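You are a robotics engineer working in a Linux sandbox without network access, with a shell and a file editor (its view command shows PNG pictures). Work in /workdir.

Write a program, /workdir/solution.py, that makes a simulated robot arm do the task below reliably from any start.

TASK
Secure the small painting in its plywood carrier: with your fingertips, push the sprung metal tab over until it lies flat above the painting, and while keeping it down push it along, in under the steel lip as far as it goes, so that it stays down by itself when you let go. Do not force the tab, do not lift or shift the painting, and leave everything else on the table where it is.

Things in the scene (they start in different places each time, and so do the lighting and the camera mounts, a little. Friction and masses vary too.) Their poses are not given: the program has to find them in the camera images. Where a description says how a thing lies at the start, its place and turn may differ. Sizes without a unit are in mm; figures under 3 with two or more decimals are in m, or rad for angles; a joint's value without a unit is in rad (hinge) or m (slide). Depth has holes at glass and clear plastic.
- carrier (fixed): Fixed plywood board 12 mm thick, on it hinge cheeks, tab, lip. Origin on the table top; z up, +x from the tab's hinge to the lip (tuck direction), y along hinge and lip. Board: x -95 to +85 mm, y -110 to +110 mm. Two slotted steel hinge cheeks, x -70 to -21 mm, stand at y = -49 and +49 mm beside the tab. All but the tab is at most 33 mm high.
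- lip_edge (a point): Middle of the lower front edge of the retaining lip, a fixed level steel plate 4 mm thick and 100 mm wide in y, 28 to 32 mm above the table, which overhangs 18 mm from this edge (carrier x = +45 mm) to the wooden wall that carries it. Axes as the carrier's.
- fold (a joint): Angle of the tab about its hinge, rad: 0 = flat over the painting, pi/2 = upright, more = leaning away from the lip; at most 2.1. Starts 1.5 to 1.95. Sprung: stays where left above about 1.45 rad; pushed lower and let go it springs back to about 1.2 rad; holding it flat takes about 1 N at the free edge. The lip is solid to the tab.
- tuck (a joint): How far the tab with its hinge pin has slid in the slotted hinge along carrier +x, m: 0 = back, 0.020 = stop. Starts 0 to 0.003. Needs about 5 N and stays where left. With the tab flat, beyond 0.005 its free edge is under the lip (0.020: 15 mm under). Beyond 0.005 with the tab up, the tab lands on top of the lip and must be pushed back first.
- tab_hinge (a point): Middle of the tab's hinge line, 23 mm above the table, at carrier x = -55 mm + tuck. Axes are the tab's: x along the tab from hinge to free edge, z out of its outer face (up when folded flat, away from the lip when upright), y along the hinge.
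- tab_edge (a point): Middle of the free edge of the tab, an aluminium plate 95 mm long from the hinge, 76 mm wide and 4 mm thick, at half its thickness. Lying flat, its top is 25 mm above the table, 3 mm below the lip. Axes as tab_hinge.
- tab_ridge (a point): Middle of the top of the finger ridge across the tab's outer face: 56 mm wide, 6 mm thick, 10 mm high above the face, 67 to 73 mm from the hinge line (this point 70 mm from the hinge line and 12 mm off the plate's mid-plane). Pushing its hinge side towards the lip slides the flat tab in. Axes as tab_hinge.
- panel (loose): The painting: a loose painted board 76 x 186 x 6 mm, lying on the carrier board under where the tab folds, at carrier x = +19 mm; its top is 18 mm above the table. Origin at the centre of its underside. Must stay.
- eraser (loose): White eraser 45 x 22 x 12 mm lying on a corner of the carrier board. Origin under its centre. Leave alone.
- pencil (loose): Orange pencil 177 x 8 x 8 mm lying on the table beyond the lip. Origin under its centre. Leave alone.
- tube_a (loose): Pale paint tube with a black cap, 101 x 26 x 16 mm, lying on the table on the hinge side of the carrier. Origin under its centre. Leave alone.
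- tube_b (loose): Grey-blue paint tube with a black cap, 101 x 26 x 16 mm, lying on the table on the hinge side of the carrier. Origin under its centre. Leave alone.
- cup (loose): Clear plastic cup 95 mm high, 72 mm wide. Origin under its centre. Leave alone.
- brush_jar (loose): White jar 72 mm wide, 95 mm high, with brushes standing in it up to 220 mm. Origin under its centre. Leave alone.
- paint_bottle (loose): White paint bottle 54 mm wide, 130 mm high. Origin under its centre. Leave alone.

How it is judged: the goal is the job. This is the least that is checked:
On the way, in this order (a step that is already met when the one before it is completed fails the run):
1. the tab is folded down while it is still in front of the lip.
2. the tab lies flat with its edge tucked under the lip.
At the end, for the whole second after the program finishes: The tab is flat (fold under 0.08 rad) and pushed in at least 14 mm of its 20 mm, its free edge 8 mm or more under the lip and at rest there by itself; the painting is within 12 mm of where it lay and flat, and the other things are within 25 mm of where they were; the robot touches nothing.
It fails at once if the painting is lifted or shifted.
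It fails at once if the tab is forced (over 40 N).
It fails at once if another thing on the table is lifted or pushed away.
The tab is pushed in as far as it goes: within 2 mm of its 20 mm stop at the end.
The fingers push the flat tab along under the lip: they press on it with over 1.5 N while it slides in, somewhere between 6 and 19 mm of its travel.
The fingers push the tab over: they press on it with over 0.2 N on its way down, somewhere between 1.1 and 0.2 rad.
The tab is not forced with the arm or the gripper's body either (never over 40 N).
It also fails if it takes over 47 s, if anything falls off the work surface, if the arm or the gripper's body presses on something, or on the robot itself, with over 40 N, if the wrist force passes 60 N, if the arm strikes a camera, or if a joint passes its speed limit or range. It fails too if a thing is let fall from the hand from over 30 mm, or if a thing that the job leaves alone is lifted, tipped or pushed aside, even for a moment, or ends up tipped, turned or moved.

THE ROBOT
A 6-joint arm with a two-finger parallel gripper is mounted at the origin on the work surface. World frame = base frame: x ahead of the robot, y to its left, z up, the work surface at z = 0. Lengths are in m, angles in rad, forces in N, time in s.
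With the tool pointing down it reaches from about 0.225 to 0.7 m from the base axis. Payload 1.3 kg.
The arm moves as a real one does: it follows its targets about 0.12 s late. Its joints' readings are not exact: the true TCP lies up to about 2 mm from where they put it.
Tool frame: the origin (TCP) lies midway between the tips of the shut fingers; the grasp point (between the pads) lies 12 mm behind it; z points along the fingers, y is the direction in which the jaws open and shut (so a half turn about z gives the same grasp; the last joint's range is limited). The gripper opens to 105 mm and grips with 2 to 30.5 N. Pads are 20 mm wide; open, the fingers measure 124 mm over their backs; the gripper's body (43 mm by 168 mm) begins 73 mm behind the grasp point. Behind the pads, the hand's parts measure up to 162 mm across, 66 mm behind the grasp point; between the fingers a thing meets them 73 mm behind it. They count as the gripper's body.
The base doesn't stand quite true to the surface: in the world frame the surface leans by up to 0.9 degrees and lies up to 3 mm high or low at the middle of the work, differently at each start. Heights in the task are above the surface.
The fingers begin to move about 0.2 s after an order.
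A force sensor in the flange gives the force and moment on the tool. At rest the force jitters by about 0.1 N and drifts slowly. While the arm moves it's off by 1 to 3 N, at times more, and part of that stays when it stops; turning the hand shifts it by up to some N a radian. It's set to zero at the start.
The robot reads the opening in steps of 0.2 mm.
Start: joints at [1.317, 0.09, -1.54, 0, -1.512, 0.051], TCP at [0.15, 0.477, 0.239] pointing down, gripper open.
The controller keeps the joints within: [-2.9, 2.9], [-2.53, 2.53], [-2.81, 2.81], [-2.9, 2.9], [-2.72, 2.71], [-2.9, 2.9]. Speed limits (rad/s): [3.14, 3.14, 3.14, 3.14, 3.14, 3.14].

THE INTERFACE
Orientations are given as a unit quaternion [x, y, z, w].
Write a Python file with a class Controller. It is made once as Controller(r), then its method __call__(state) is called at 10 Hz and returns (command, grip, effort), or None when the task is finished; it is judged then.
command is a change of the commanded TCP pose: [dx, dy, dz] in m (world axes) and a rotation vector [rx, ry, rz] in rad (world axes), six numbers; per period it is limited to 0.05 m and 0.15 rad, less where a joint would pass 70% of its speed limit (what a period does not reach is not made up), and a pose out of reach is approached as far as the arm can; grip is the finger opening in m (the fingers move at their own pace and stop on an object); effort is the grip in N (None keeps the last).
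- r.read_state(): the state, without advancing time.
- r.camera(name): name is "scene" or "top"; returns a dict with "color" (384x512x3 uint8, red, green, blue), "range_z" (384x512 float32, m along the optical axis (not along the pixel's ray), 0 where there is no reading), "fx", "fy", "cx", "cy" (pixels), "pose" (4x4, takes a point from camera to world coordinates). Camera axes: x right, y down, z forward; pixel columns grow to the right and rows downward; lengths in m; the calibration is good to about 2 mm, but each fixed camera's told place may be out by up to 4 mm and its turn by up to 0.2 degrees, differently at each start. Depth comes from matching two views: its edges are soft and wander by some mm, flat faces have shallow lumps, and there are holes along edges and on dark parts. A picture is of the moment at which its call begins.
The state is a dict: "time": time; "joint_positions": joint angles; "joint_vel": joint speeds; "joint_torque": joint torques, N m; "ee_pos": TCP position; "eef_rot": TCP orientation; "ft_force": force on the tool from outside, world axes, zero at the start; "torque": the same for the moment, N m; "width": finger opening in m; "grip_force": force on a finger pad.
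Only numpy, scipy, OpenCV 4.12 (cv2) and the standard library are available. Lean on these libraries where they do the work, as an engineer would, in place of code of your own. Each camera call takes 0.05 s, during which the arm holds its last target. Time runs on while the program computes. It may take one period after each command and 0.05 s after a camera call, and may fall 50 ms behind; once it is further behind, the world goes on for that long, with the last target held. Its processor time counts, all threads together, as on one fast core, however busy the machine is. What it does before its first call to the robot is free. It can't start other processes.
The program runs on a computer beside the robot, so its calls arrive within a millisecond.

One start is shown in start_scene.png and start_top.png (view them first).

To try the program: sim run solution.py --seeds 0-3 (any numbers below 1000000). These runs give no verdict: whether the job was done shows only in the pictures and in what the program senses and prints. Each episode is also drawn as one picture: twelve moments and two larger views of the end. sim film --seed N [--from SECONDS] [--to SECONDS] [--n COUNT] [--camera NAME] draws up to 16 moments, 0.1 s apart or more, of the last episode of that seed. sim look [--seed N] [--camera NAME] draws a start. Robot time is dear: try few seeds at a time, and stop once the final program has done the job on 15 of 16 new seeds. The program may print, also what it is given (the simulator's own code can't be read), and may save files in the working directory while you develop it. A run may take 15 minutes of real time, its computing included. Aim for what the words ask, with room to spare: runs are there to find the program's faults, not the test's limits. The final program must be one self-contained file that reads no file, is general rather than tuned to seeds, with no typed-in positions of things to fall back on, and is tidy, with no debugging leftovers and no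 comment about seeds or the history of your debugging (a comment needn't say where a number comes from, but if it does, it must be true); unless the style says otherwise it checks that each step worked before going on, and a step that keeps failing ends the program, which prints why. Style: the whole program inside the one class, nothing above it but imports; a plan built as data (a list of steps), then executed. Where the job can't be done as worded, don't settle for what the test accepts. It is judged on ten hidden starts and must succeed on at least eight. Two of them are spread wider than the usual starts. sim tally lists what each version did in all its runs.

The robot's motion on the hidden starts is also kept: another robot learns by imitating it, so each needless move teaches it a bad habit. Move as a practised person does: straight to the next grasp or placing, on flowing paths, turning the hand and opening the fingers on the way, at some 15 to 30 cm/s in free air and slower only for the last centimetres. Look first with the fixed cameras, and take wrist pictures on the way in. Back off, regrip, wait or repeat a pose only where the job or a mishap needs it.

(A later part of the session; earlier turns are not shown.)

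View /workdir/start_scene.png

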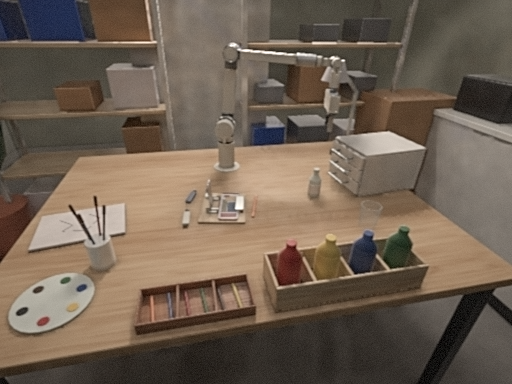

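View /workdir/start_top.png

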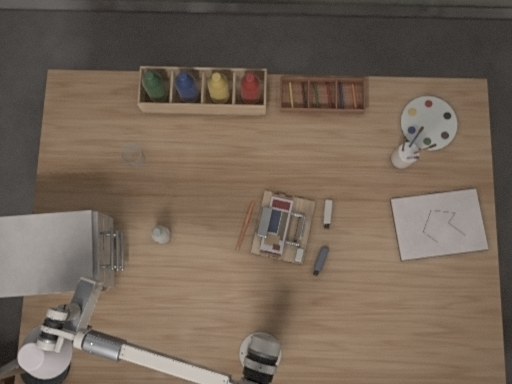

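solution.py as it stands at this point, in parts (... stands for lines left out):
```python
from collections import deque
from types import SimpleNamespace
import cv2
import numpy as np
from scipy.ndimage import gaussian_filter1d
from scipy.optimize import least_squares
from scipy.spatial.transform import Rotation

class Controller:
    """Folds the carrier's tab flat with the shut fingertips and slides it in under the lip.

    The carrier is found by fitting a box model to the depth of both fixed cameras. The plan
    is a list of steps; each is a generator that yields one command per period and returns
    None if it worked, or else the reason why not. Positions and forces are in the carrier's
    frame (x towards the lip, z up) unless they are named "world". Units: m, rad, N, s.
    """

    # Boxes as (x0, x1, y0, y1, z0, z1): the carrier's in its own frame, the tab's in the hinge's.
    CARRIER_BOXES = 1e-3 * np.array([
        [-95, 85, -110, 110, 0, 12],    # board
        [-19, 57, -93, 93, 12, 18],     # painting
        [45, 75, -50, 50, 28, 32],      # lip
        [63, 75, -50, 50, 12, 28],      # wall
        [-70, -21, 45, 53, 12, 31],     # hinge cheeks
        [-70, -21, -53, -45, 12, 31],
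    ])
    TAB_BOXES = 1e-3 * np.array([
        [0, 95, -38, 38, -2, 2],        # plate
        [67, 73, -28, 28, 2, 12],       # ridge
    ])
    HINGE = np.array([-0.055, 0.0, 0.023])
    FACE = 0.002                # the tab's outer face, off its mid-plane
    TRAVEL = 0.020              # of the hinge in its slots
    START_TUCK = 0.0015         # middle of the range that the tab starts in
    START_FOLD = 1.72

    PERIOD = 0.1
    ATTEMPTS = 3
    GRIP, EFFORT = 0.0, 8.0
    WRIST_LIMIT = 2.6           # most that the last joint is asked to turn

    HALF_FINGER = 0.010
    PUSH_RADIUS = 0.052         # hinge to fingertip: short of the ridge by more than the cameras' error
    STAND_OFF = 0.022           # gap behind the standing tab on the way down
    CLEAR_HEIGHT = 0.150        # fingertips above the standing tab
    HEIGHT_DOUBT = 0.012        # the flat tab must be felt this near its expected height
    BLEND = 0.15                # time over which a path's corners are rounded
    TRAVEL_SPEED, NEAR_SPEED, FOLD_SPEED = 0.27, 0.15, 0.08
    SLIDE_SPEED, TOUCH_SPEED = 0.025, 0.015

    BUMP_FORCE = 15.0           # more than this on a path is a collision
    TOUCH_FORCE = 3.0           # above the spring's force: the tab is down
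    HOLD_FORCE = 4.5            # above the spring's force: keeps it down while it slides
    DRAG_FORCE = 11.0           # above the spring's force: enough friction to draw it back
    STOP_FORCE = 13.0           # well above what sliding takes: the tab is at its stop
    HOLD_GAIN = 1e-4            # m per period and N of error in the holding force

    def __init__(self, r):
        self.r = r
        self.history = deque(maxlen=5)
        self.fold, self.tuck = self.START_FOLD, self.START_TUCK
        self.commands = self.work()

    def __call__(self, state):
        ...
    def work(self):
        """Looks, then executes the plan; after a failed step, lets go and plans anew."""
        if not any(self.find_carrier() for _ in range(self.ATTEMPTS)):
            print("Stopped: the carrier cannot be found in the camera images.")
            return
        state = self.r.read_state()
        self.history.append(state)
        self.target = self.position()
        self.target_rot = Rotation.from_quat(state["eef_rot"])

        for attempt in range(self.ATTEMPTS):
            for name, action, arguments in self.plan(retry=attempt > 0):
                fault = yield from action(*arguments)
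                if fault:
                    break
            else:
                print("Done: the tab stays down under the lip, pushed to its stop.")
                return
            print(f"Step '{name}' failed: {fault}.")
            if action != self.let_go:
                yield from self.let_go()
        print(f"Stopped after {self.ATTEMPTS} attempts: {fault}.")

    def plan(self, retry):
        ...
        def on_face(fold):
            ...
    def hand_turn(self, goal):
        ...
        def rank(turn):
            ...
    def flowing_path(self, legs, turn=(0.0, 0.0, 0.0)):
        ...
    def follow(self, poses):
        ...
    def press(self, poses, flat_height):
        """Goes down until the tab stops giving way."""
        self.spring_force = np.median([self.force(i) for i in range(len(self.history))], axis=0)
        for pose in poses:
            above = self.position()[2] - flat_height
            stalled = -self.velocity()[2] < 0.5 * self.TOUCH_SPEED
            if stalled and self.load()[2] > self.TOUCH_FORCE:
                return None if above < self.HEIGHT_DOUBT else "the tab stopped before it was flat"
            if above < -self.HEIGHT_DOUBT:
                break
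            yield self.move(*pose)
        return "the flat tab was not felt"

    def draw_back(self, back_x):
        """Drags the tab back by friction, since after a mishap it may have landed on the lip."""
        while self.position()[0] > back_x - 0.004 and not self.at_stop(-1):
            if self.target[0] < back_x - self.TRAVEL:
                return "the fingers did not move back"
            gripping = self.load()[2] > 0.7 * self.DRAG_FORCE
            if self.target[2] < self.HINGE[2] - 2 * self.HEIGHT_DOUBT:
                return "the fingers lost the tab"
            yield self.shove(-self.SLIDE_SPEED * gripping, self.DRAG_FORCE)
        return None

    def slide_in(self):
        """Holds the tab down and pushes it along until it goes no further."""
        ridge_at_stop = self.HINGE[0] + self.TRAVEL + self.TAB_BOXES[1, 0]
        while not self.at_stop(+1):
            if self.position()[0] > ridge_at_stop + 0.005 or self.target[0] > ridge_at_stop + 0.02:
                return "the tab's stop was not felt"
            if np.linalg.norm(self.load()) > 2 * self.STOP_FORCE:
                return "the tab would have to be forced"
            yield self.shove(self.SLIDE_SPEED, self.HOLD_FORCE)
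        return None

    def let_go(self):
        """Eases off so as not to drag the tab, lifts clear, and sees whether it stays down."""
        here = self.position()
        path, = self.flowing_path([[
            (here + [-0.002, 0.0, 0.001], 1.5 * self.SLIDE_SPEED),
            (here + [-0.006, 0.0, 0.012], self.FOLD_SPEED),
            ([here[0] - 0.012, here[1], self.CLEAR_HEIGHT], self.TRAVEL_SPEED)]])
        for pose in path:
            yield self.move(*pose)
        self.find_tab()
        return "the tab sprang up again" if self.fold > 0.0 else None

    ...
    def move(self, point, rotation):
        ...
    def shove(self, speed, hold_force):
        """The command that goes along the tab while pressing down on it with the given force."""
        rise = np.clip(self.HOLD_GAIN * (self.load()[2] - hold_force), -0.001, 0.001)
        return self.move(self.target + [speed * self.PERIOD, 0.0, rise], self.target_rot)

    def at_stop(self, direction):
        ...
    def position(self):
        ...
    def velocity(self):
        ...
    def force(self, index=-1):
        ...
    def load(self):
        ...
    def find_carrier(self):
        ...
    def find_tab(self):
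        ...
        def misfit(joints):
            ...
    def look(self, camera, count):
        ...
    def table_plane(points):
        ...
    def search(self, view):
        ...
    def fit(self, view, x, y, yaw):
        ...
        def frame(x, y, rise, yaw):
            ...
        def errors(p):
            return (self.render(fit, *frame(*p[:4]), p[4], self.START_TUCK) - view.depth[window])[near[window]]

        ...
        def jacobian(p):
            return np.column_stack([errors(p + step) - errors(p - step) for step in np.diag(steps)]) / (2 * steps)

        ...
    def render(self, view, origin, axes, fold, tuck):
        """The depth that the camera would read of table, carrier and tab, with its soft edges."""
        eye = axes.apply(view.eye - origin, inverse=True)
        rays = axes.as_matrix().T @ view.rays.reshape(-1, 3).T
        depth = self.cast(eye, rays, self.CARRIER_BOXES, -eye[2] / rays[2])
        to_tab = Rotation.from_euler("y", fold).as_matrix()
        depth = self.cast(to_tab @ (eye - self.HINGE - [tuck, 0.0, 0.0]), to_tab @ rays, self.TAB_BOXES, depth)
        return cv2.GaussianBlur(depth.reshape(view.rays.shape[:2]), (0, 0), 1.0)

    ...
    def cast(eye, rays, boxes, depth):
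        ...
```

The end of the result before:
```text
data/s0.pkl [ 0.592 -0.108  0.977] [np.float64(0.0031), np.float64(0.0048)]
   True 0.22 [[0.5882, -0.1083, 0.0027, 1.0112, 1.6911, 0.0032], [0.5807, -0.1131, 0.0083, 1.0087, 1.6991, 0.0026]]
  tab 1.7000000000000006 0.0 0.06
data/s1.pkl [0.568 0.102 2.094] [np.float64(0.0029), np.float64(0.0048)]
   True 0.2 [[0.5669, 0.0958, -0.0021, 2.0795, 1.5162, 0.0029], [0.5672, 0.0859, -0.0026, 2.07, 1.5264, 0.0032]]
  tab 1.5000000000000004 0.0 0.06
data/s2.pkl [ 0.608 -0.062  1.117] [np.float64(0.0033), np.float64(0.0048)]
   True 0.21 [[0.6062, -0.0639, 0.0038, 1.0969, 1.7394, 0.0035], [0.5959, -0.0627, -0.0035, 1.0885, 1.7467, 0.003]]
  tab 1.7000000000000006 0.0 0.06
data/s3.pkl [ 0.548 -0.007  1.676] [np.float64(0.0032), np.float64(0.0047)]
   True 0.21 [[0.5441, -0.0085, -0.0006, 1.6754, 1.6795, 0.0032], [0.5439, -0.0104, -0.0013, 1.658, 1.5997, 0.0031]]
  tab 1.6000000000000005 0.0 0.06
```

```bash
cd /workdir; sim run dbg.py --seeds 9-10
```

```text
seed 9: ran (11.42 s, 0.22 s of it while the program computed)
  peaks (forces smoothed over 0.04 s; joint_speed as a share of its limit): {'wrist_N': 18.93, 'joint_speed': 0.28}
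  printed:
    fits [[0.6158, -0.0449, 0.0011, 1.8885, 1.5704, 0.0026], [0.6042, -0.0442, -0.0014, 1.9061, 1.5444, 0.0033]] 1.5574139232777209 0.0015
    reach be  1.02 cmd  589.1  251.5  231.7 pos  627.1  264.8  237.7 F    0.3    0.3   -1.1 ([1.291, 0.065, -1.567, 0.0, -1.507, 0.01], [0.1598, 0.4658, 0.238])
    reach be  1.52 cmd  464.5  205.8  216.8 pos  517.4  224.3  224.5 F    0.3   -1.9   -0.9 ([1.071, -0.085, -1.745, 0.0, -1.482, -0.302], [0.2332, 0.3748, 0.2248])
    reach be  2.02 cmd  338.5  159.6  201.8 pos  391.4  178.0  209.7 F   -1.4    0.6   -0.4 ([0.766, -0.157, -1.842, 0.0, -1.457, -0.715], [0.3174, 0.2702, 0.21])
    reach be  2.52 cmd  212.6  113.4  186.8 pos  265.4  134.1  195.1 F    1.2   -1.1    0.4 ([0.45, -0.103, -1.824, 0.0, -1.421, -1.138], [0.3993, 0.1649, 0.1954])
    reach be  3.02 cmd   86.6   67.2  171.8 pos  140.1   87.9  180.9 F    1.2   -0.0   -0.2 ([0.178, 0.074, -1.68, -0.001, -1.389, -1.517], [0.4832, 0.061, 0.1811])
    reach be  3.52 cmd  -38.3   21.4  156.3 pos   14.2   40.8  166.8 F    1.3    2.0   -0.3 ([-0.03, 0.328, -1.42, -0.003, -1.393, -1.833], [0.568, -0.0433, 0.167])
    reach be  4.02 cmd  -95.7    0.2  109.5 pos  -86.8    4.3  139.9 F    2.1   -1.0   -0.4 ([-0.157, 0.588, -1.138, -0.005, -1.417, -2.043], [0.6348, -0.1273, 0.1401])
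    push the  4.32 cmd  -88.3    0.0   79.6 pos  -95.8   -0.9  101.2 F    1.5   -0.5    0.2 ([-0.165, 0.641, -1.147, -0.006, -1.355, -2.061], [0.6423, -0.1344, 0.1013])
    push the  4.42 cmd  -82.0    0.0   76.4 pos  -94.3    0.5   89.0 F    2.8   -0.9   -0.3 
    push the  4.52 cmd  -74.6    0.0   75.2 pos  -89.8    0.8   80.7 F    1.8   -0.4    0.3 
    push the  4.62 cmd  -66.8    0.0   74.6 pos  -82.8    1.3   73.6 F    1.4   -0.4   -0.5 
    push the  4.72 cmd  -59.0    0.0   73.7 pos  -75.0    1.1   71.8 F    0.4   -1.5   -0.5 
    push the  4.82 cmd  -51.3    0.0   72.2 pos  -67.6    0.7   72.7 F    0.4   -0.3   -0.5 
    push the  4.92 cmd  -43.9    0.0   69.6 pos  -59.9    0.4   72.9 F    1.3   -0.3   -0.0 
    push the  5.02 cmd  -37.0    0.0   66.1 pos  -52.1    0.2   72.0 F    0.3    0.3   -1.1 
    push the  5.12 cmd  -30.7    0.0   61.5 pos  -44.8   -0.1   70.1 F    1.2    0.4    0.8 
    push the  5.22 cmd  -25.2    0.0   56.0 pos  -37.9   -0.5   67.1 F    0.5   -0.5    0.3 
    push the  5.32 cmd  -20.6    0.0   50.0 pos  -31.6   -0.6   62.8 F    0.1   -0.5    0.6 
    push the  5.42 cmd  -17.1    0.0   43.9 pos  -25.8   -0.6   57.5 F    1.4   -1.0    1.9 
    push the  5.52 cmd  -14.7    0.0   38.5 pos  -21.0   -0.6   51.7 F    2.0    0.3    2.4 
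    press th  5.62 cmd  -13.4    0.0   34.5 pos  -17.8   -0.6   46.8 F    0.4   -0.4    0.9 ([-0.055, 0.58, -1.354, -0.006, -1.211, -1.951], [0.6166, -0.0609, 0.0467])
    press th  5.72 cmd  -12.7    0.0   31.7 pos  -15.7   -0.7   42.8 F   -0.7    0.0    0.9 
    press th  5.82 cmd  -12.5    0.0   29.8 pos  -14.0   -0.6   38.2 F    1.4   -0.1    1.2 
    press th  5.92 cmd  -12.4    0.0   28.2 pos  -12.8   -0.6   34.2 F    2.2    0.1    1.4 
    press th  6.02 cmd  -12.4    0.0   26.7 pos  -12.2   -0.6   31.3 F    2.9   -1.0    1.8 
    press th  6.12 cmd  -12.3    0.0   25.2 pos  -11.9   -0.5   29.2 F    2.9   -0.4    1.6 
    press th  6.22 cmd  -12.3    0.0   23.7 pos  -11.9   -0.5   27.4 F    3.3   -1.0    1.4 
    press th  6.32 cmd  -12.2    0.0   22.2 pos  -11.8   -0.4   25.8 F    3.1   -0.8    1.8 
    press th  6.42 cmd  -12.2    0.0   20.7 pos  -11.8   -0.4   24.2 F    3.1   -0.6    1.4 
    press th  6.52 cmd  -12.1    0.0   19.2 pos  -11.8   -0.5   23.2 F    4.4   -0.2    5.2 
    slide th  6.62 cmd   -9.6    0.0   19.5 pos  -11.8   -0.6   23.0 F    6.1    2.3    8.3 ([-0.047, 0.603, -1.377, -0.005, -1.168, -1.942], [0.6146, -0.0554, 0.0229])
    slide th  6.72 cmd   -7.1    0.0   20.1 pos  -11.8   -0.7   22.8 F    4.3    4.4   11.6 
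    slide th  6.82 cmd   -4.6    0.0   21.0 pos  -11.7   -0.8   22.5 F    1.7    5.1   14.9 
    slide th  6.92 cmd   -2.1    0.0   21.8 pos  -11.7   -0.7   22.6 F   -3.1    4.4   13.1 
    slide th  7.02 cmd    0.4    0.0   22.3 pos  -10.5   -0.7   22.7 F   -3.6    2.7   10.6 
    slide th  7.12 cmd    2.9    0.0   22.7 pos   -8.0   -0.6   22.8 F   -4.1    1.4    8.7 
    slide th  7.22 cmd    5.4    0.0   22.9 pos   -5.3   -0.6   22.9 F   -4.3    0.5    8.0 
    slide th  7.32 cmd    7.9    0.0   23.1 pos   -2.7   -0.6   22.9 F   -3.9    0.5    7.3 
    slide th  7.42 cmd   10.4    0.0   23.3 pos   -0.0   -0.6   23.0 F   -4.1    0.2    7.1 
    slide th  7.52 cmd   12.9    0.0   23.4 pos    2.5   -0.6   23.0 F   -4.2    0.3    6.3 
    slide th  7.62 cmd   15.4    0.0   23.5 pos    5.1   -0.6   23.0 F   -3.5   -0.1    6.6 
    slide th  7.72 cmd   17.9    0.0   23.6 pos    7.4   -0.5   23.0 F   -4.3   -0.6    6.2 
    slide th  7.82 cmd   20.4    0.0   23.6 pos    9.9   -0.5   23.0 F   -3.9   -0.7    5.4 
    slide th  7.92 cmd   22.9    0.0   23.6 pos   12.5   -0.4   23.0 F   -4.1   -0.2    5.2 
    slide th  8.02 cmd   25.4    0.0   23.6 pos   15.0   -0.4   22.9 F   -4.3   -0.6    5.3 
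    slide th  8.12 cmd   27.9    0.0   23.6 pos   17.5   -0.3   22.9 F   -4.2   -0.1    5.8 
    slide th  8.22 cmd   30.4    0.0   23.7 pos   20.1   -0.3   22.8 F   -4.2   -0.8    5.6 
    slide th  8.32 cmd   32.9    0.0   23.5 pos   20.5   -0.3   22.9 F  -10.7   -0.8    3.7 
    let go    8.42 cmd   32.7   -0.0   23.5 pos   20.6   -0.1   22.9 F  -14.6   -1.8    2.0 ([0.007, 0.564, -1.434, -0.015, -1.147, -1.878], [0.6037, -0.0249, 0.0228])
    let go    8.52 cmd   32.1   -0.0   23.5 pos   20.6   -0.1   23.1 F  -17.1   -2.3    1.6 
    let go    8.62 cmd   30.7   -0.0   23.6 pos   20.6   -0.0   23.1 F  -17.0   -2.5    1.1 
    let go    8.72 cmd   28.4   -0.0   23.8 pos   20.6   -0.0   23.1 F  -17.0   -2.4    1.2 
    let go    8.82 cmd   25.3   -0.1   24.5 pos   20.6   -0.0   23.1 F  -15.8   -2.5    1.4 
    let go    8.92 cmd   21.9   -0.1   26.7 pos   20.5    0.1   23.1 F  -11.5   -3.2    1.6 
    let go    9.02 cmd   18.8   -0.1   32.3 pos   20.4    0.3   23.7 F   -7.1   -3.7   -1.4 
    let go    9.12 cmd   16.2   -0.1   43.3 pos   20.0    0.4   25.4 F   -3.3   -3.6   -0.8 
    let go    9.22 cmd   14.0   -0.1   60.5 pos   19.9    2.7   27.5 F    0.3   -1.2   -0.7 
    let go    9.32 cmd   12.3   -0.1   82.3 pos   19.0    4.0   35.5 F    1.9    0.1   -2.7 
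    let go    9.42 cmd   11.0   -0.1  105.3 pos   16.2    2.2   54.3 F    2.1    1.1   -1.6 
    let go    9.52 cmd    9.9   -0.1  125.1 pos   14.1    1.2   76.4 F    1.6    0.8   -1.3 
    let go    9.62 cmd    9.1   -0.1  138.9 pos   12.5    0.7   99.0 F    2.7    1.2    0.1 
    let go    9.72 cmd    8.8   -0.1  146.2 pos   11.2    0.2  119.2 F    1.4   -0.1   -0.4 
    let go    9.82 cmd    8.6   -0.1  149.1 pos   10.3   -0.0  133.9 F    0.8   -0.1    0.3 
    let go    9.92 cmd    8.6   -0.1  149.8 pos    9.6   -0.1  143.0 F    1.2   -0.5    0.4 
    seen 0.0 0.02
    Done: the tab stays down under the lip, pushed to its stop.
seed 10: ran (11.11 s, 0.21 s of it while the program computed)
  peaks (forces smoothed over 0.04 s; joint_speed as a share of its limit): {'wrist_N': 17.54, 'joint_speed': 0.25}
  printed:
    fits [[0.5582, -0.1775, -0.0034, 1.1579, 1.5919, 0.003], [0.5588, -0.1756, 0.0004, 1.1598, 1.5998, 0.0027]] 1.5958378526315178 0.0015
    reach be  1.01 cmd  400.4  596.4  225.4 pos  426.6  627.1  229.8 F    0.0   -0.2   -1.5 ([1.296, 0.059, -1.576, 0.0, -1.506, 0.03], [0.1569, 0.4639, 0.2371])
    reach be  1.51 cmd  315.0  494.5  212.6 pos  351.7  537.1  218.8 F    0.2   -1.3   -0.1 ([1.103, -0.165, -1.817, 0.001, -1.489, -0.147], [0.2093, 0.3592, 0.2248])
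    reach be  2.01 cmd  228.7  391.5  199.5 pos  265.7  433.9  206.0 F    0.1    0.2   -0.7 ([0.794, -0.341, -1.993, 0.003, -1.489, -0.439], [0.2693, 0.2392, 0.2106])
    reach be  2.51 cmd  142.4  288.5  186.5 pos  179.0  331.1  195.0 F    0.6    0.4    0.9 ([0.416, -0.376, -2.046, 0.004, -1.468, -0.8], [0.3287, 0.1187, 0.1983])
    reach be  3.01 cmd   56.1  185.5  173.5 pos   91.8  230.0  180.3 F    1.2   -0.3   -0.6 ([0.058, -0.24, -1.973, 0.004, -1.411, -1.14], [0.3863, -0.0016, 0.1822])
    reach be  3.51 cmd  -30.1   82.6  160.4 pos    6.1  127.4  168.1 F   -1.4    0.8   -0.4 ([-0.213, 0.009, -1.773, 0.004, -1.365, -1.394], [0.4459, -0.1211, 0.1686])
    reach be  4.01 cmd  -95.7    4.4  132.5 pos  -76.1   28.0  153.1 F    0.7    0.5    0.5 ([-0.395, 0.302, -1.484, 0.004, -1.361, -1.558], [0.5038, -0.2361, 0.1522])
    push the  4.51 cmd  -89.7    0.0   78.2 pos  -98.3   -0.8   97.0 F   -1.3    0.7    0.1 ([-0.433, 0.435, -1.44, 0.003, -1.274, -1.592], [0.5209, -0.2676, 0.0958])
    push the  4.61 cmd  -82.9    0.0   75.8 pos  -96.2   -0.1   86.1 F   -1.0   -1.0   -0.6 
    push the  4.71 cmd  -75.3    0.0   75.0 pos  -91.0    0.1   79.6 F   -0.4   -0.3   -1.1 
    push the  4.81 cmd  -67.4    0.0   74.6 pos  -84.0   -0.1   76.8 F   -0.4   -0.0    0.2 
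    push the  4.91 cmd  -59.5    0.0   73.8 pos  -76.3   -0.3   75.9 F   -0.9    0.6    0.8 
    push the  5.01 cmd  -51.8    0.0   72.3 pos  -68.4   -0.5   75.6 F   -1.8    0.7    0.8 
    push the  5.11 cmd  -44.4    0.0   69.8 pos  -60.4   -0.5   74.8 F   -1.6    0.0   -0.2 
    push the  5.21 cmd  -37.5    0.0   66.3 pos  -52.6   -0.4   73.1 F   -0.8    1.1    0.5 
    push the  5.31 cmd  -31.1    0.0   61.8 pos  -45.2   -0.3   70.5 F   -1.1   -0.5    1.0 
    push the  5.41 cmd  -25.6    0.0   56.5 pos  -38.2   -0.2   66.9 F   -0.5   -0.4   -0.4 
    push the  5.51 cmd  -20.9    0.0   50.5 pos  -32.1   -0.1   62.2 F   -0.9   -0.4    0.3 
    push the  5.61 cmd  -17.3    0.0   44.4 pos  -26.6   -0.0   56.8 F   -1.4    0.2    1.1 
    push the  5.71 cmd  -14.9    0.0   38.9 pos  -21.8    0.0   51.0 F   -1.6   -0.6    0.8 
    press th  5.81 cmd  -13.4    0.0   34.8 pos  -18.0    0.1   45.0 F   -1.9    0.1    0.4 ([-0.296, 0.49, -1.484, 0.004, -1.179, -1.456], [0.5517, -0.1934, 0.044])
    press th  5.91 cmd  -12.8    0.0   31.9 pos  -15.4    0.0   39.7 F   -0.7    0.6    0.8 
    press th  6.01 cmd  -12.5    0.0   29.9 pos  -13.7    0.0   35.5 F   -1.2    0.8    1.2 
    press th  6.11 cmd  -12.4    0.0   28.3 pos  -12.9   -0.0   32.6 F   -2.1    0.5    1.0 
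    press th  6.21 cmd  -12.4    0.0   26.8 pos  -12.6   -0.0   30.5 F   -1.7    0.7    1.1 
    press th  6.31 cmd  -12.3    0.0   25.3 pos  -12.4   -0.1   28.8 F   -1.6    0.6    1.0 
    press th  6.41 cmd  -12.3    0.0   23.8 pos  -12.3   -0.1   27.3 F   -1.1    0.9    1.7 
    press th  6.51 cmd  -12.2    0.0   22.3 pos  -12.2   -0.0   25.8 F   -1.2    0.7    2.0 
    slide th  6.61 cmd   -9.7    0.0   22.5 pos  -12.2   -0.2   25.2 F   -1.6    3.5    7.2 ([-0.286, 0.516, -1.496, 0.005, -1.141, -1.447], [0.5541, -0.188, 0.0242])
    slide th  6.71 cmd   -7.2    0.0   23.0 pos  -12.1   -0.3   25.0 F   -4.3    4.5    9.6 
    slide th  6.81 cmd   -4.7    0.0   23.5 pos  -11.4   -0.3   25.0 F   -5.2    4.2    9.6 
    slide th  6.91 cmd   -2.2    0.0   23.8 pos   -9.3   -0.2   25.0 F   -5.3    3.1    8.6 
    slide th  7.01 cmd    0.3    0.0   24.1 pos   -7.0   -0.1   25.1 F   -5.1    1.4    7.7 
    slide th  7.11 cmd    2.8    0.0   24.3 pos   -4.5    0.0   25.1 F   -5.4    0.7    6.8 
    slide th  7.21 cmd    5.3    0.0   24.5 pos   -2.1    0.0   25.1 F   -5.6    0.3    6.8 
    slide th  7.31 cmd    7.8    0.0   24.8 pos    0.4    0.0   25.1 F   -5.4    0.8    7.6 
    slide th  7.41 cmd   10.3    0.0   25.0 pos    2.9    0.1   25.1 F   -5.2    1.4    7.3 
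    slide th  7.51 cmd   12.8    0.0   25.2 pos    5.4    0.1   25.2 F   -5.2    0.7    6.8 
    slide th  7.61 cmd   15.3    0.0   25.3 pos    7.8    0.2   25.2 F   -5.9    0.6    5.7 
    slide th  7.71 cmd   17.8    0.0   25.4 pos   10.2    0.2   25.2 F   -5.7   -0.0    5.5 
    slide th  7.81 cmd   20.3    0.0   25.4 pos   12.7    0.3   25.2 F   -4.8   -0.2    5.0 
    slide th  7.91 cmd   22.8    0.0   25.4 pos   15.3    0.3   25.1 F   -5.7    0.1    5.2 
    slide th  8.01 cmd   25.3    0.0   25.4 pos   17.8    0.4   25.1 F   -5.5    0.1    4.6 
    slide th  8.11 cmd   27.8    0.0   25.4 pos   19.1    0.4   25.0 F  -10.8    0.0    5.0 
    let go    8.21 cmd   27.6    0.0   25.4 pos   19.2    0.3   24.9 F  -14.5    0.0    5.1 ([-0.23, 0.526, -1.483, -0.001, -1.146, -1.385], [0.5661, -0.159, 0.0239])
    let go    8.31 cmd   27.0    0.0   25.5 pos   19.3    0.3   24.8 F  -16.8   -0.2    6.1 
    let go    8.41 cmd   25.7    0.1   25.7 pos   19.3    0.3   24.8 F  -16.7   -0.1    5.6 
    let go    8.51 cmd   23.4    0.1   26.3 pos   19.2    0.3   24.8 F  -16.5   -0.3    5.5 
    let go    8.61 cmd   20.4    0.2   28.6 pos   19.2    0.3   24.8 F  -15.0   -0.1    6.1 
    let go    8.71 cmd   17.4    0.3   34.1 pos   19.2    0.4   24.8 F  -10.3   -0.3    5.5 
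    let go    8.81 cmd   14.8    0.3   45.1 pos   19.0    0.7   25.2 F   -6.2   -2.7    2.2 
    let go    8.91 cmd   12.7    0.3   62.3 pos   18.5    2.9   27.9 F   -2.2   -0.6   -1.4 
    let go    9.01 cmd   10.9    0.3   84.1 pos   17.4    5.0   37.5 F    0.8    1.3   -0.3 
    let go    9.11 cmd    9.6    0.3  106.8 pos   15.3    3.3   56.6 F    0.5   -0.3    0.0 
    let go    9.21 cmd    8.5    0.3  126.2 pos   13.6    2.3   78.7 F    0.3    0.7   -0.8 
    let go    9.31 cmd    7.8    0.3  139.6 pos   12.3    1.7  101.1 F   -0.5    0.3   -1.6 
    let go    9.41 cmd    7.4    0.3  146.5 pos   11.3    1.2  120.9 F   -1.1    0.9    0.5 
    let go    9.51 cmd    7.2    0.3  149.1 pos   10.4    1.0  135.3 F   -0.6    0.1    0.1 
    let go    9.61 cmd    7.2    0.3  149.9 pos    9.3    0.7  143.8 F    0.6    0.5   -0.0 
    seen 0.0 0.02
    Done: the tab stays down under the lip, pushed to its stop.
seed 9 drawn, picture: /workdir/pics/film_7_9.png
seed 10 drawn, picture: /workdir/pics/film_7_10.png
2 run
```

```bash
cd /workdir; python3 - <<'E'
s=open('solution.py').read()
s=s.replace("SLIDE_SPEED, TOUCH_SPEED = 0.025, 0.015","SLIDE_SPEED, TOUCH_SPEED = 0.025, 0.013")
s=s.replace("PUSH_RADIUS = 0.052 ","PUSH_RADIUS = 0.050 ")
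s=s.replace("""        rise = np.clip(self.HOLD_GAIN * (self.load()[2] - hold_force), -0.001, 0.001)
""","""        rise = np.clip(self.HOLD_GAIN * (self.load()[2] - hold_force), -0.001, 0.001)
""")
s=s.replace("""                return None if above < self.HEIGHT_DOUBT else "the tab stopped before it was flat"
""","""                if above > self.HEIGHT_DOUBT:
                    return "the tab stopped before it was flat"
                # The command has run ahead of the arm: keep only what holds the tab down.
                height = max(self.target[2], self.position()[2] - self.HOLD_DEPTH)
                yield self.move(np.r_[self.target[:2], height], self.target_rot)
                return None
""")
s=s.replace("""    HOLD_GAIN =""","""    HOLD_DEPTH = 0.002          # commanded depth below the face that gives about the holding force
    HOLD_GAIN =""")
open('solution.py','w').write(s)
E
cat solution.py logwrap.txt > dbg.py
cat dbg.py - > fault.py <<'E'
Logged=Controller
class Controller(Logged):
    first=True
    def press(self,poses,h):
        if not self.first:
            return (yield from super().press(poses,h))
        self.spring_force=self.force()
        for p in poses[:1]: yield self.move(*p)
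        yield self.move(np.r_[self.target[:2],h+.009],self.target_rot)
    def slide_in(self):
        if not self.first:
            return (yield from super().slide_in())
        self.first=False
        for i in range(14): yield self.move(self.target+[.0025,0,.0001],self.target_rot)
E
sim run fault.py --seeds 11 | cut -c1-100
```

```text
seed 11: ran (18.77 s, 0.17 s of it while the program computed)
  peaks (forces smoothed over 0.04 s; joint_speed as a share of its limit): {'wrist_N': 23.4, 'joint
  printed:
    fits [[0.4616, -0.007, -0.0028, 1.0365, 1.8116, 0.0029], [0.4652, -0.0119, -0.0019, 1.0299, 1.82
    reach be  0.97 cmd  223.8  472.2  234.5 pos  247.3  504.8  241.4 F    0.4    0.0    0.3 ([1.298,
    reach be  1.47 cmd  146.7  364.9  215.3 pos  179.9  410.6  224.8 F   -0.9   -1.4   -1.1 ([1.116,
    reach be  1.97 cmd   68.8  256.3  195.8 pos  102.3  302.1  205.5 F   -0.1   -0.1   -1.0 ([0.815,
    reach be  2.47 cmd   -9.1  147.8  176.4 pos   24.8  193.6  187.2 F   -1.7   -0.6   -0.1 ([0.426,
    reach be  2.97 cmd  -85.6   41.1  156.1 pos  -54.0   86.9  166.8 F   -1.3    0.5    1.3 ([0.043,
    reach be  3.47 cmd -114.4    0.2  103.0 pos -111.0    6.8  133.2 F   -0.4   -0.2    1.8 ([-0.183
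    push the  3.67 cmd -110.2    0.0   81.3 pos -112.8   -0.8  109.0 F   -0.1    2.0    1.2 ([-0.194
    push the  3.77 cmd -105.0    0.0   76.0 pos -112.5   -1.1   96.2 F   -0.2    0.7    0.2 
    push the  3.87 cmd  -98.2    0.0   73.8 pos -110.2   -0.7   85.6 F   -0.2    0.6   -0.7 
    push the  3.97 cmd  -90.5    0.0   73.1 pos -105.2   -0.3   79.1 F    0.3    0.1    0.4 
    push the  4.07 cmd  -82.6    0.0   73.0 pos  -98.9    1.4   74.6 F   -1.1    0.1   -0.3 
    push the  4.17 cmd  -74.6    0.0   72.9 pos  -91.4    2.2   72.7 F   -1.0    0.6   -0.6 
    push the  4.27 cmd  -66.7    0.0   72.5 pos  -83.3    1.3   73.3 F   -1.1    1.2    0.1 
    push the  4.37 cmd  -58.8    0.0   71.7 pos  -74.9    0.6   73.8 F   -0.7   -0.5    0.7 
    push the  4.47 cmd  -51.1    0.0   70.1 pos  -66.7    0.3   73.7 F   -0.7    1.0    1.1 
    push the  4.57 cmd  -43.8    0.0   67.4 pos  -58.7    0.1   73.0 F   -1.4    0.8    0.6 
    push the  4.67 cmd  -36.9    0.0   63.7 pos  -51.0    0.0   71.4 F   -1.0    0.9    0.7 
    push the  4.77 cmd  -30.8    0.0   59.0 pos  -43.6    0.0   68.8 F   -0.8    1.6    0.5 
    push the  4.87 cmd  -25.5    0.0   53.4 pos  -36.8    0.0   65.1 F   -1.1    0.0    1.4 
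    push the  4.97 cmd  -21.2    0.0   47.3 pos  -30.4   -0.1   60.8 F   -1.4    0.0    2.1 
    push the  5.07 cmd  -18.0    0.0   41.4 pos  -24.9   -0.2   55.4 F   -0.8    1.8    2.6 
    press th  5.17 cmd  -16.0    0.0   36.6 pos  -20.5   -0.2   49.5 F    0.4    0.3    2.7 ([-0.002
    press th  5.27 cmd  -16.0    0.0   34.0 pos  -17.3   -0.2   43.6 F    0.3   -0.4    2.9 
    slide th  5.37 cmd  -13.5    0.0   34.1 pos  -15.3   -0.2   38.9 F    0.7    0.9    2.3 ([0.008,
    slide th  5.47 cmd  -11.0    0.0   34.2 pos  -14.5   -0.3   36.4 F   -0.2    0.9    1.7 
    slide th  5.57 cmd   -8.5    0.0   34.3 pos  -13.7    0.2   35.1 F   -1.8   -0.6    1.3 
    slide th  5.67 cmd   -6.0    0.0   34.4 pos  -11.7    0.6   34.6 F   -2.2    0.5    1.0 
    slide th  5.77 cmd   -3.5    0.0   34.5 pos   -8.9    0.4   34.8 F   -2.9    0.2    1.0 
    slide th  5.87 cmd   -1.0    0.0   34.6 pos   -6.0    0.2   35.2 F   -2.2   -0.1    1.5 
    slide th  5.97 cmd    1.5    0.0   34.7 pos   -3.3    0.1   35.6 F   -2.0    0.3    0.9 
    slide th  6.07 cmd    4.0    0.0   34.8 pos   -0.7    0.0   35.8 F   -1.9    0.4    1.6 
    slide th  6.17 cmd    6.5    0.0   34.9 pos    1.8    0.1   35.9 F   -4.1   -0.3    0.6 
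    slide th  6.27 cmd    9.0    0.0   35.0 pos    3.1    0.4   35.2 F   -5.7   -1.3   -0.4 
    slide th  6.37 cmd   11.5    0.0   35.1 pos    5.3    0.4   35.2 F   -5.9   -1.3   -0.3 
    slide th  6.47 cmd   14.0    0.0   35.2 pos    7.8    0.4   35.3 F   -5.6   -1.0   -1.1 
    slide th  6.57 cmd   16.5    0.0   35.3 pos   10.2    0.4   35.3 F   -5.8   -1.2   -0.7 
    slide th  6.67 cmd   19.0    0.0   35.4 pos   12.7    0.4   35.3 F   -5.5   -1.1   -1.2 
    let go    6.77 cmd   18.8    0.0   35.5 pos   15.1    0.5   35.3 F   -5.4   -1.4   -1.4 ([0.065,
    let go    6.87 cmd   18.2    0.1   35.7 pos   17.2    0.4   35.4 F   -5.1   -1.4   -1.4 
    let go    6.97 cmd   17.0    0.1   36.7 pos   17.7    0.5   35.5 F   -5.0   -2.1   -1.4 
    let go    7.07 cmd   14.9    0.2   39.6 pos   17.6    0.5   35.5 F   -4.6   -1.9   -1.4 
    let go    7.17 cmd   12.4    0.4   46.4 pos   17.5    0.8   35.7 F   -2.9   -2.0   -1.0 
    let go    7.27 cmd   10.0    0.4   58.8 pos   16.3    1.2   38.9 F   -2.5   -1.8   -2.0 
    let go    7.37 cmd    7.9    0.5   77.3 pos   13.2    1.3   46.0 F   -4.7   -1.8   -4.7 
    let go    7.47 cmd    6.2    0.5   99.2 pos    9.3    2.9   56.4 F   -5.8   -1.7   -4.8 
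    let go    7.57 cmd    4.9    0.5  120.2 pos    7.0    4.4   72.4 F   -0.4    1.7   -1.2 
    let go    7.67 cmd    3.9    0.5  136.0 pos    7.9    2.5   96.0 F    1.0    1.0    0.4 
    let go    7.77 cmd    3.4    0.5  145.0 pos    7.3    1.8  117.4 F   -1.4   -0.3    1.1 
    let go    7.87 cmd    3.2    0.5  148.7 pos    6.6    1.5  133.8 F   -1.3    0.4    0.4 
    let go    7.97 cmd    3.1    0.5  149.8 pos    5.7    1.4  143.9 F    0.6    1.1    0.7 
    seen 1.1 0.02
    Step 'let go' failed: the tab sprang up again.
    fits [[0.4616, -0.007, -0.0028, 1.0365, 1.8116, 0.0029], [0.4652, -0.0119, -0.0019, 1.0299, 1.82
    reach be  8.57 cmd  -43.4    0.2  144.9 pos  -10.5   -0.5  152.2 F   -0.4   -0.4    0.1 ([0.018,
    reach be  9.07 cmd  -66.5    0.0   89.2 pos  -66.2   -0.7  119.6 F   -1.1    0.7    1.4 ([-0.092
    push the  9.17 cmd  -63.1    0.0   80.5 pos  -66.8   -0.5  106.0 F   -0.9   -0.3    0.4 ([-0.093
    push the  9.27 cmd  -57.7    0.0   75.6 pos  -66.5   -0.3   93.0 F   -1.5    0.4   -0.2 
    push the  9.37 cmd  -50.8    0.0   73.4 pos  -63.6   -0.1   83.3 F   -0.8    1.0   -0.6 
    push the  9.47 cmd  -43.2    0.0   72.2 pos  -58.4    0.6   77.2 F   -0.5    0.1   -1.0 
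    push the  9.57 cmd  -35.5    0.0   70.7 pos  -52.1    2.3   72.8 F   -1.2    0.4   -0.3 
    push the  9.67 cmd  -28.1    0.0   68.5 pos  -44.1    1.7   71.9 F   -0.3   -0.2   -0.4 
    push the  9.77 cmd  -21.0    0.0   65.1 pos  -35.7    0.9   71.3 F   -0.4    0.2    0.4 
    push the  9.87 cmd  -14.6    0.0   60.8 pos  -28.2    0.4   69.6 F   -1.0    0.7    1.8 
    push the  9.97 cmd   -9.0    0.0   55.5 pos  -21.1    0.2   66.5 F   -0.9    1.0    1.3 
    push the 10.07 cmd   -4.3    0.0   49.6 pos  -14.5   -0.0   62.5 F   -0.9    0.5    2.7 
    push the 10.17 cmd   -0.7    0.0   43.6 pos   -8.6   -0.2   57.5 F   -0.6    0.5    3.0 
    push the 10.27 cmd    1.7    0.0   38.3 pos   -3.7   -0.2   51.7 F   -0.0   -0.3    2.8 
    press th 10.37 cmd    3.1    0.0   34.4 pos   -0.0   -0.3   45.8 F    0.2    0.7    1.3 ([0.037,
    press th 10.47 cmd    3.8    0.0   31.8 pos    2.5   -0.2   40.5 F    1.4   -0.0    2.0 
    press th 10.57 cmd    4.0    0.0   30.0 pos    4.0   -0.3   36.6 F    1.1    0.1    1.9 
    press th 10.67 cmd    4.1    0.0   28.6 pos    4.8   -0.4   34.0 F    0.5    1.2    2.5 
    press th 10.77 cmd    4.1    0.0   27.3 pos    5.2   -0.5   32.3 F   -0.0    1.6    1.8 
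    press th 10.87 cmd    4.2    0.0   26.0 pos    5.4   -0.8   31.1 F   -0.4    2.0    2.1 
    press th 10.97 cmd    4.2    0.0   24.7 pos    5.6   -0.9   29.7 F    0.8    1.2    2.6 
    press th 11.07 cmd    4.2    0.0   27.6 pos    5.6   -1.1   29.6 F   -1.7    4.3   10.5 
    draw the 11.17 cmd    1.7    0.0   27.5 pos    5.7   -1.2   29.5 F   -2.6    5.3   12.7 ([0.046,
    draw the 11.27 cmd   -0.8    0.0   27.3 pos    5.6   -1.2   29.5 F   -1.8    4.4   11.9 
    draw the 11.37 cmd   -0.8    0.0   26.9 pos    5.5   -1.2   29.6 F    3.2    3.6    9.8 
    draw the 11.47 cmd   -0.8    0.0   26.4 pos    5.0   -1.2   29.5 F    4.8    3.1    8.7 
    draw the 11.57 cmd   -3.3    0.0   26.1 pos    4.9   -1.2   29.5 F    4.5    3.9   10.5 
    draw the 11.67 cmd   -5.8    0.0   25.8 pos    4.8   -1.2   29.4 F    4.9    4.4   11.4 
    draw the 11.77 cmd   -8.3    0.0   25.7 pos    3.2   -1.3   29.3 F    5.5    4.5   12.2 
    draw the 11.87 cmd  -10.8    0.0   25.5 pos    0.8   -1.3   29.1 F    5.0    5.2   12.5 
    draw the 11.97 cmd  -13.3    0.0   25.4 pos   -1.7   -1.3   29.0 F    5.4    5.4   12.5 
    draw the 12.07 cmd  -15.8    0.0   25.2 pos   -4.3   -1.3   28.8 F    5.5    5.2   12.0 
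    draw the 12.17 cmd  -18.3    0.0   25.1 pos   -6.8   -1.3   28.6 F    5.5    5.2   12.2 
    draw the 12.27 cmd  -18.3    0.0   24.1 pos   -9.6   -1.3   28.2 F    1.5   -1.3    3.2 
    draw the 12.37 cmd  -18.3    0.0   23.1 pos  -14.3    0.1   25.0 F    1.3   -0.2    3.0 
    draw the 12.47 cmd  -18.3    0.0   22.1 pos  -16.2    0.6   23.8 F    2.0   -0.1    2.5 
    draw the 12.57 cmd  -18.3    0.0   21.1 pos  -16.9    0.6   23.4 F    2.0    0.7    2.5 
    draw the 12.67 cmd  -18.3    0.0   20.2 pos  -17.0    0.5   23.1 F    2.6    2.4    4.5 
    draw the 12.77 cmd  -18.3    0.0   19.6 pos  -17.0    0.4   23.0 F    2.3    4.0    7.7 
    draw the 12.87 cmd  -18.3    0.0   19.2 pos  -16.9    0.4   22.9 F    1.5    5.4   10.2 
    draw the 12.97 cmd  -20.8    0.0   19.0 pos  -16.9    0.3   22.8 F    1.2    6.5   11.7 
    draw the 13.07 cmd  -23.3    0.0   19.0 pos  -17.0    0.3   22.8 F    3.5    8.6   14.0 
    draw the 13.17 cmd  -25.8    0.0   19.1 pos  -17.7    0.3   22.8 F    5.2    8.6   14.1 
    slide th 13.27 cmd  -23.3    0.0   19.7 pos  -19.9    0.3   22.8 F    4.7    8.6   13.9 ([-0.001
    slide th 13.37 cmd  -20.8    0.0   20.2 pos  -21.7    0.3   22.8 F    4.7    8.0   12.3 
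    slide th 13.47 cmd  -18.3    0.0   20.7 pos  -21.7    0.3   22.8 F    3.6    7.7   12.3 
    slide th 13.57 cmd  -15.8    0.0   21.1 pos  -21.6    0.4   22.8 F   -0.9    4.8   10.9 
    slide th 13.67 cmd  -13.3    0.0   21.1 pos  -21.5    0.5   23.0 F   -5.2    2.2    7.2 
    slide th 13.77 cmd  -10.8    0.0   21.1 pos  -20.3    0.5   23.0 F   -5.3    2.1    6.8 
    slide th 13.87 cmd   -8.3    0.0   21.0 pos  -18.0    0.5   23.0 F   -5.4    2.0    7.0 
    slide th 13.97 cmd   -5.8    0.0   21.0 pos  -15.6    0.5   23.0 F   -4.8    1.8    7.0 
    slide th 14.07 cmd   -3.3    0.0   21.1 pos  -13.1    0.5   23.0 F   -5.8    2.7    8.1 
    slide th 14.17 cmd   -0.8    0.0   21.1 pos  -10.6    0.5   23.0 F   -6.2    2.4    7.3 
    slide th 14.27 cmd    1.7    0.0   21.1 pos   -8.1    0.5   23.0 F   -5.3    2.1    7.2 
    slide th 14.37 cmd    4.2    0.0   21.0 pos   -5.7    0.5   23.0 F   -5.9    2.1    6.6 
    slide th 14.47 cmd    6.7    0.0   21.1 pos   -3.2    0.4   23.0 F   -5.9    2.8    7.5 
    slide th 14.57 cmd    9.2    0.0   21.1 pos   -1.1    0.3   23.0 F   -7.5    1.1    7.8 
    slide th 14.67 cmd   11.7    0.0   21.1 pos    1.4    0.0   23.0 F   -6.2    1.2    6.9 
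    slide th 14.77 cmd   14.2    0.0   21.0 pos    4.0   -0.1   23.0 F   -5.7    0.8    6.2 
    slide th 14.87 cmd   16.7    0.0   20.9 pos    6.6   -0.2   23.0 F   -4.9    1.3    6.0 
    slide th 14.97 cmd   19.2    0.0   20.8 pos    9.0   -0.2   22.9 F   -5.5    0.2    6.6 
    slide th 15.07 cmd   21.7    0.0   20.7 pos   11.5   -0.3   22.9 F   -6.1    0.9    6.5 
    slide th 15.17 cmd   24.2    0.0   20.7 pos   14.0   -0.4   22.8 F   -6.6    0.7    6.7 
    slide th 15.27 cmd   26.7    0.0   20.6 pos   16.4   -0.4   22.8 F   -6.4    1.0    6.6 
    slide th 15.37 cmd   29.2    0.0   20.5 pos   18.9   -0.4   22.7 F   -6.5    0.9    6.6 
    slide th 15.47 cmd   31.7    0.0   20.4 pos   21.4   -0.5   22.7 F   -6.8    0.6    6.3 
    slide th 15.57 cmd   34.2    0.0   20.4 pos   23.9   -0.5   22.6 F   -6.2    0.7    6.4 
    slide th 15.67 cmd   36.7    0.0   20.5 pos   24.8   -0.5   22.3 F  -11.6   -0.1    8.8 
    let go   15.77 cmd   36.5   -0.0   20.6 pos   24.9   -0.5   22.0 F  -17.4   -0.2   11.0 ([0.085,
    let go   15.87 cmd   36.0   -0.0   20.7 pos   25.0   -0.6   21.8 F  -20.3    0.2   12.8 
    let go   15.97 cmd   34.6   -0.1   20.9 pos   25.0   -0.6   21.8 F  -20.5    0.4   12.8 
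    let go   16.07 cmd   32.3   -0.2   21.5 pos   25.0   -0.6   21.8 F  -20.3    0.1   12.8 
    let go   16.17 cmd   29.3   -0.3   22.7 pos   25.0   -0.6   21.8 F  -18.4    0.9   12.6 
    let go   16.27 cmd   26.0   -0.4   25.5 pos   24.9   -0.7   22.0 F  -13.9    2.1   10.5 
    let go   16.37 cmd   22.9   -0.5   31.7 pos   24.8   -0.5   22.9 F   -5.0   -0.7    3.0 
    let go   16.47 cmd   20.3   -0.5   43.4 pos   24.3   -0.2   25.1 F   -0.8    1.0    0.2 
    let go   16.57 cmd   18.3   -0.5   61.2 pos   22.6    0.6   31.4 F   -0.2   -0.1   -0.1 
    let go   16.67 cmd   16.6   -0.5   83.4 pos   19.5    2.2   41.8 F   -0.3    2.0   -0.7 
    let go   16.77 cmd   15.2   -0.5  106.3 pos   17.1    2.7   58.2 F    0.0    1.2   -0.1 
    let go   16.87 cmd   14.2   -0.5  126.0 pos   15.7    2.3   79.6 F    1.4   -0.4    0.7 
    let go   16.97 cmd   13.5   -0.5  139.4 pos   14.7    1.7  102.2 F   -0.1    0.9    0.1 
    let go   17.07 cmd   13.1   -0.5  146.4 pos   13.9    1.3  122.1 F   -1.1    0.3   -0.6 
    let go   17.17 cmd   13.0   -0.5  149.1 pos   13.3    1.0  136.4 F   -1.1   -0.7    0.7 
    let go   17.27 cmd   12.9   -0.5  149.8 pos   13.2    0.7  144.9 F   -0.7    0.7   -0.1 
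    seen 0.0 0.02
    Done: the tab stays down under the lip, pushed to its stop.
seed 11 drawn, picture: /workdir/pics/film_8_11.png
1 run
```

```bash
cd /workdir; python3 - <<'E'
s=open('solution.py').read()
def rep(a,b):
    global s
    assert s.count(a)==1,a
    s=s.replace(a,b)
rep("""        self.history = deque(maxlen=5)
        self.fold, self.tuck = self.START_FOLD, self.START_TUCK
""","""        self.history = deque(maxlen=5)          # the latest states
        self.fits = []                          # the carrier as each camera sees it
        self.origin = self.axes = None          # the carrier's frame in the world
        self.fold, self.tuck = self.START_FOLD, self.START_TUCK
        self.target = self.target_rot = None    # commanded position, and orientation in the world
        self.spring_force = np.zeros(3)
""")
rep("""print("Done: the tab stays down under the lip, pushed to its stop.")""",
    """print(f"Done: the cameras show the tab down by itself, about {1e3 * self.tuck:.0f} mm in.")""")
rep("""            yield self.shove(self.SLIDE_SPEED, self.HOLD_FORCE)
""","""            yield self.shove(self.SLIDE_SPEED, self.HOLD_FORCE)
        short = ridge_at_stop - self.HALF_FINGER - self.position()[0]
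        print(f"The tab stopped against {-self.load()[0]:.0f} N, {-1e3 * short:+.0f} mm from where expected.")
""")
rep("""        short = ridge_at_stop - self.HALF_FINGER - self.position()[0]
        print(f"The tab stopped against {-self.load()[0]:.0f} N, {-1e3 * short:+.0f} mm from where expected.")
""","""        offset = 1e3 * (self.position()[0] + self.HALF_FINGER - ridge_at_stop)
        print(f"The tab stopped against {-self.load()[0]:.0f} N, {offset:+.0f} mm from where expected.")
""")
rep("""([here[0] - 0.012, here[1], self.CLEAR_HEIGHT], self.TRAVEL_SPEED)]])""",
    """(here + [-0.012, 0.0, max(self.CLEAR_HEIGHT - here[2], 0.02)], self.TRAVEL_SPEED)]])""")
rep("""            gripping = self.load()[2] > 0.7 * self.DRAG_FORCE
            if self.target[2] < self.HINGE[2] - 2 * self.HEIGHT_DOUBT:
                return "the fingers lost the tab"
""","""            if self.target[2] < self.HINGE[2] - 2 * self.HEIGHT_DOUBT:
                return "the fingers lost the tab"
            gripping = self.load()[2] > 0.7 * self.DRAG_FORCE
""")
rep("""    frame (x towards the lip, z up) unless they are named "world". Units: m, rad, N, s.""",
    """    frame (x towards the lip, z up); camera data and commands are in the world's.
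    Units: m, rad, N, s.""")
rep("""            return (self.render(fit, *frame(*p[:4]), p[4], self.START_TUCK) - view.depth[window])[near[window]]
""","""            model = self.render(fit, *frame(*p[:4]), p[4], self.START_TUCK)
            return (model - view.depth[window])[near[window]]
""")
rep("""            return np.column_stack([errors(p + step) - errors(p - step) for step in np.diag(steps)]) / (2 * steps)
""","""            changes = [errors(p + step) - errors(p - step) for step in np.diag(steps)]
            return np.column_stack(changes) / (2 * steps)
""")
rep("""        depth = self.cast(to_tab @ (eye - self.HINGE - [tuck, 0.0, 0.0]), to_tab @ rays, self.TAB_BOXES, depth)
""","""        hinge = self.HINGE + [tuck, 0.0, 0.0]
        depth = self.cast(to_tab @ (eye - hinge), to_tab @ rays, self.TAB_BOXES, depth)
""")
open('solution.py','w').write(s)
E
awk 'length>110' solution.py; sim run solution.py --seeds 100-103
```

```text
seed 100: ran (11.12 s, 0.22 s of it while the program computed)
  peaks (forces smoothed over 0.04 s; joint_speed as a share of its limit): {'wrist_N': 23.37, 'joint_speed': 0.2}
  printed:
    The tab stopped against 16 N, +2 mm from where expected.
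    Done: the cameras show the tab down by itself, about 15 mm in.
seed 101: ran (11.96 s, 0.16 s of it while the program computed)
  peaks (forces smoothed over 0.04 s; joint_speed as a share of its limit): {'wrist_N': 19.34, 'joint_speed': 0.27}
  printed:
    The tab stopped against 16 N, -1 mm from where expected.
    Done: the cameras show the tab down by itself, about 15 mm in.
seed 102: ran (11.27 s, 0.17 s of it while the program computed)
  peaks (forces smoothed over 0.04 s; joint_speed as a share of its limit): {'wrist_N': 23.02, 'joint_speed': 0.25}
  printed:
    The tab stopped against 17 N, -2 mm from where expected.
    Done: the cameras show the tab down by itself, about 15 mm in.
seed 103: ran (11.37 s, 0.17 s of it while the program computed)
  peaks (forces smoothed over 0.04 s; joint_speed as a share of its limit): {'wrist_N': 18.11, 'joint_speed': 0.29}
  printed:
    The tab stopped against 13 N, -3 mm from where expected.
    Done: the cameras show the tab down by itself, about 15 mm in.
seed 100 drawn, picture: /workdir/pics/film_12_100.png
seed 101 drawn, picture: /workdir/pics/film_12_101.png
seed 102 drawn, picture: /workdir/pics/film_12_102.png
seed 103 drawn, picture: /workdir/pics/film_12_103.png
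4 run
```

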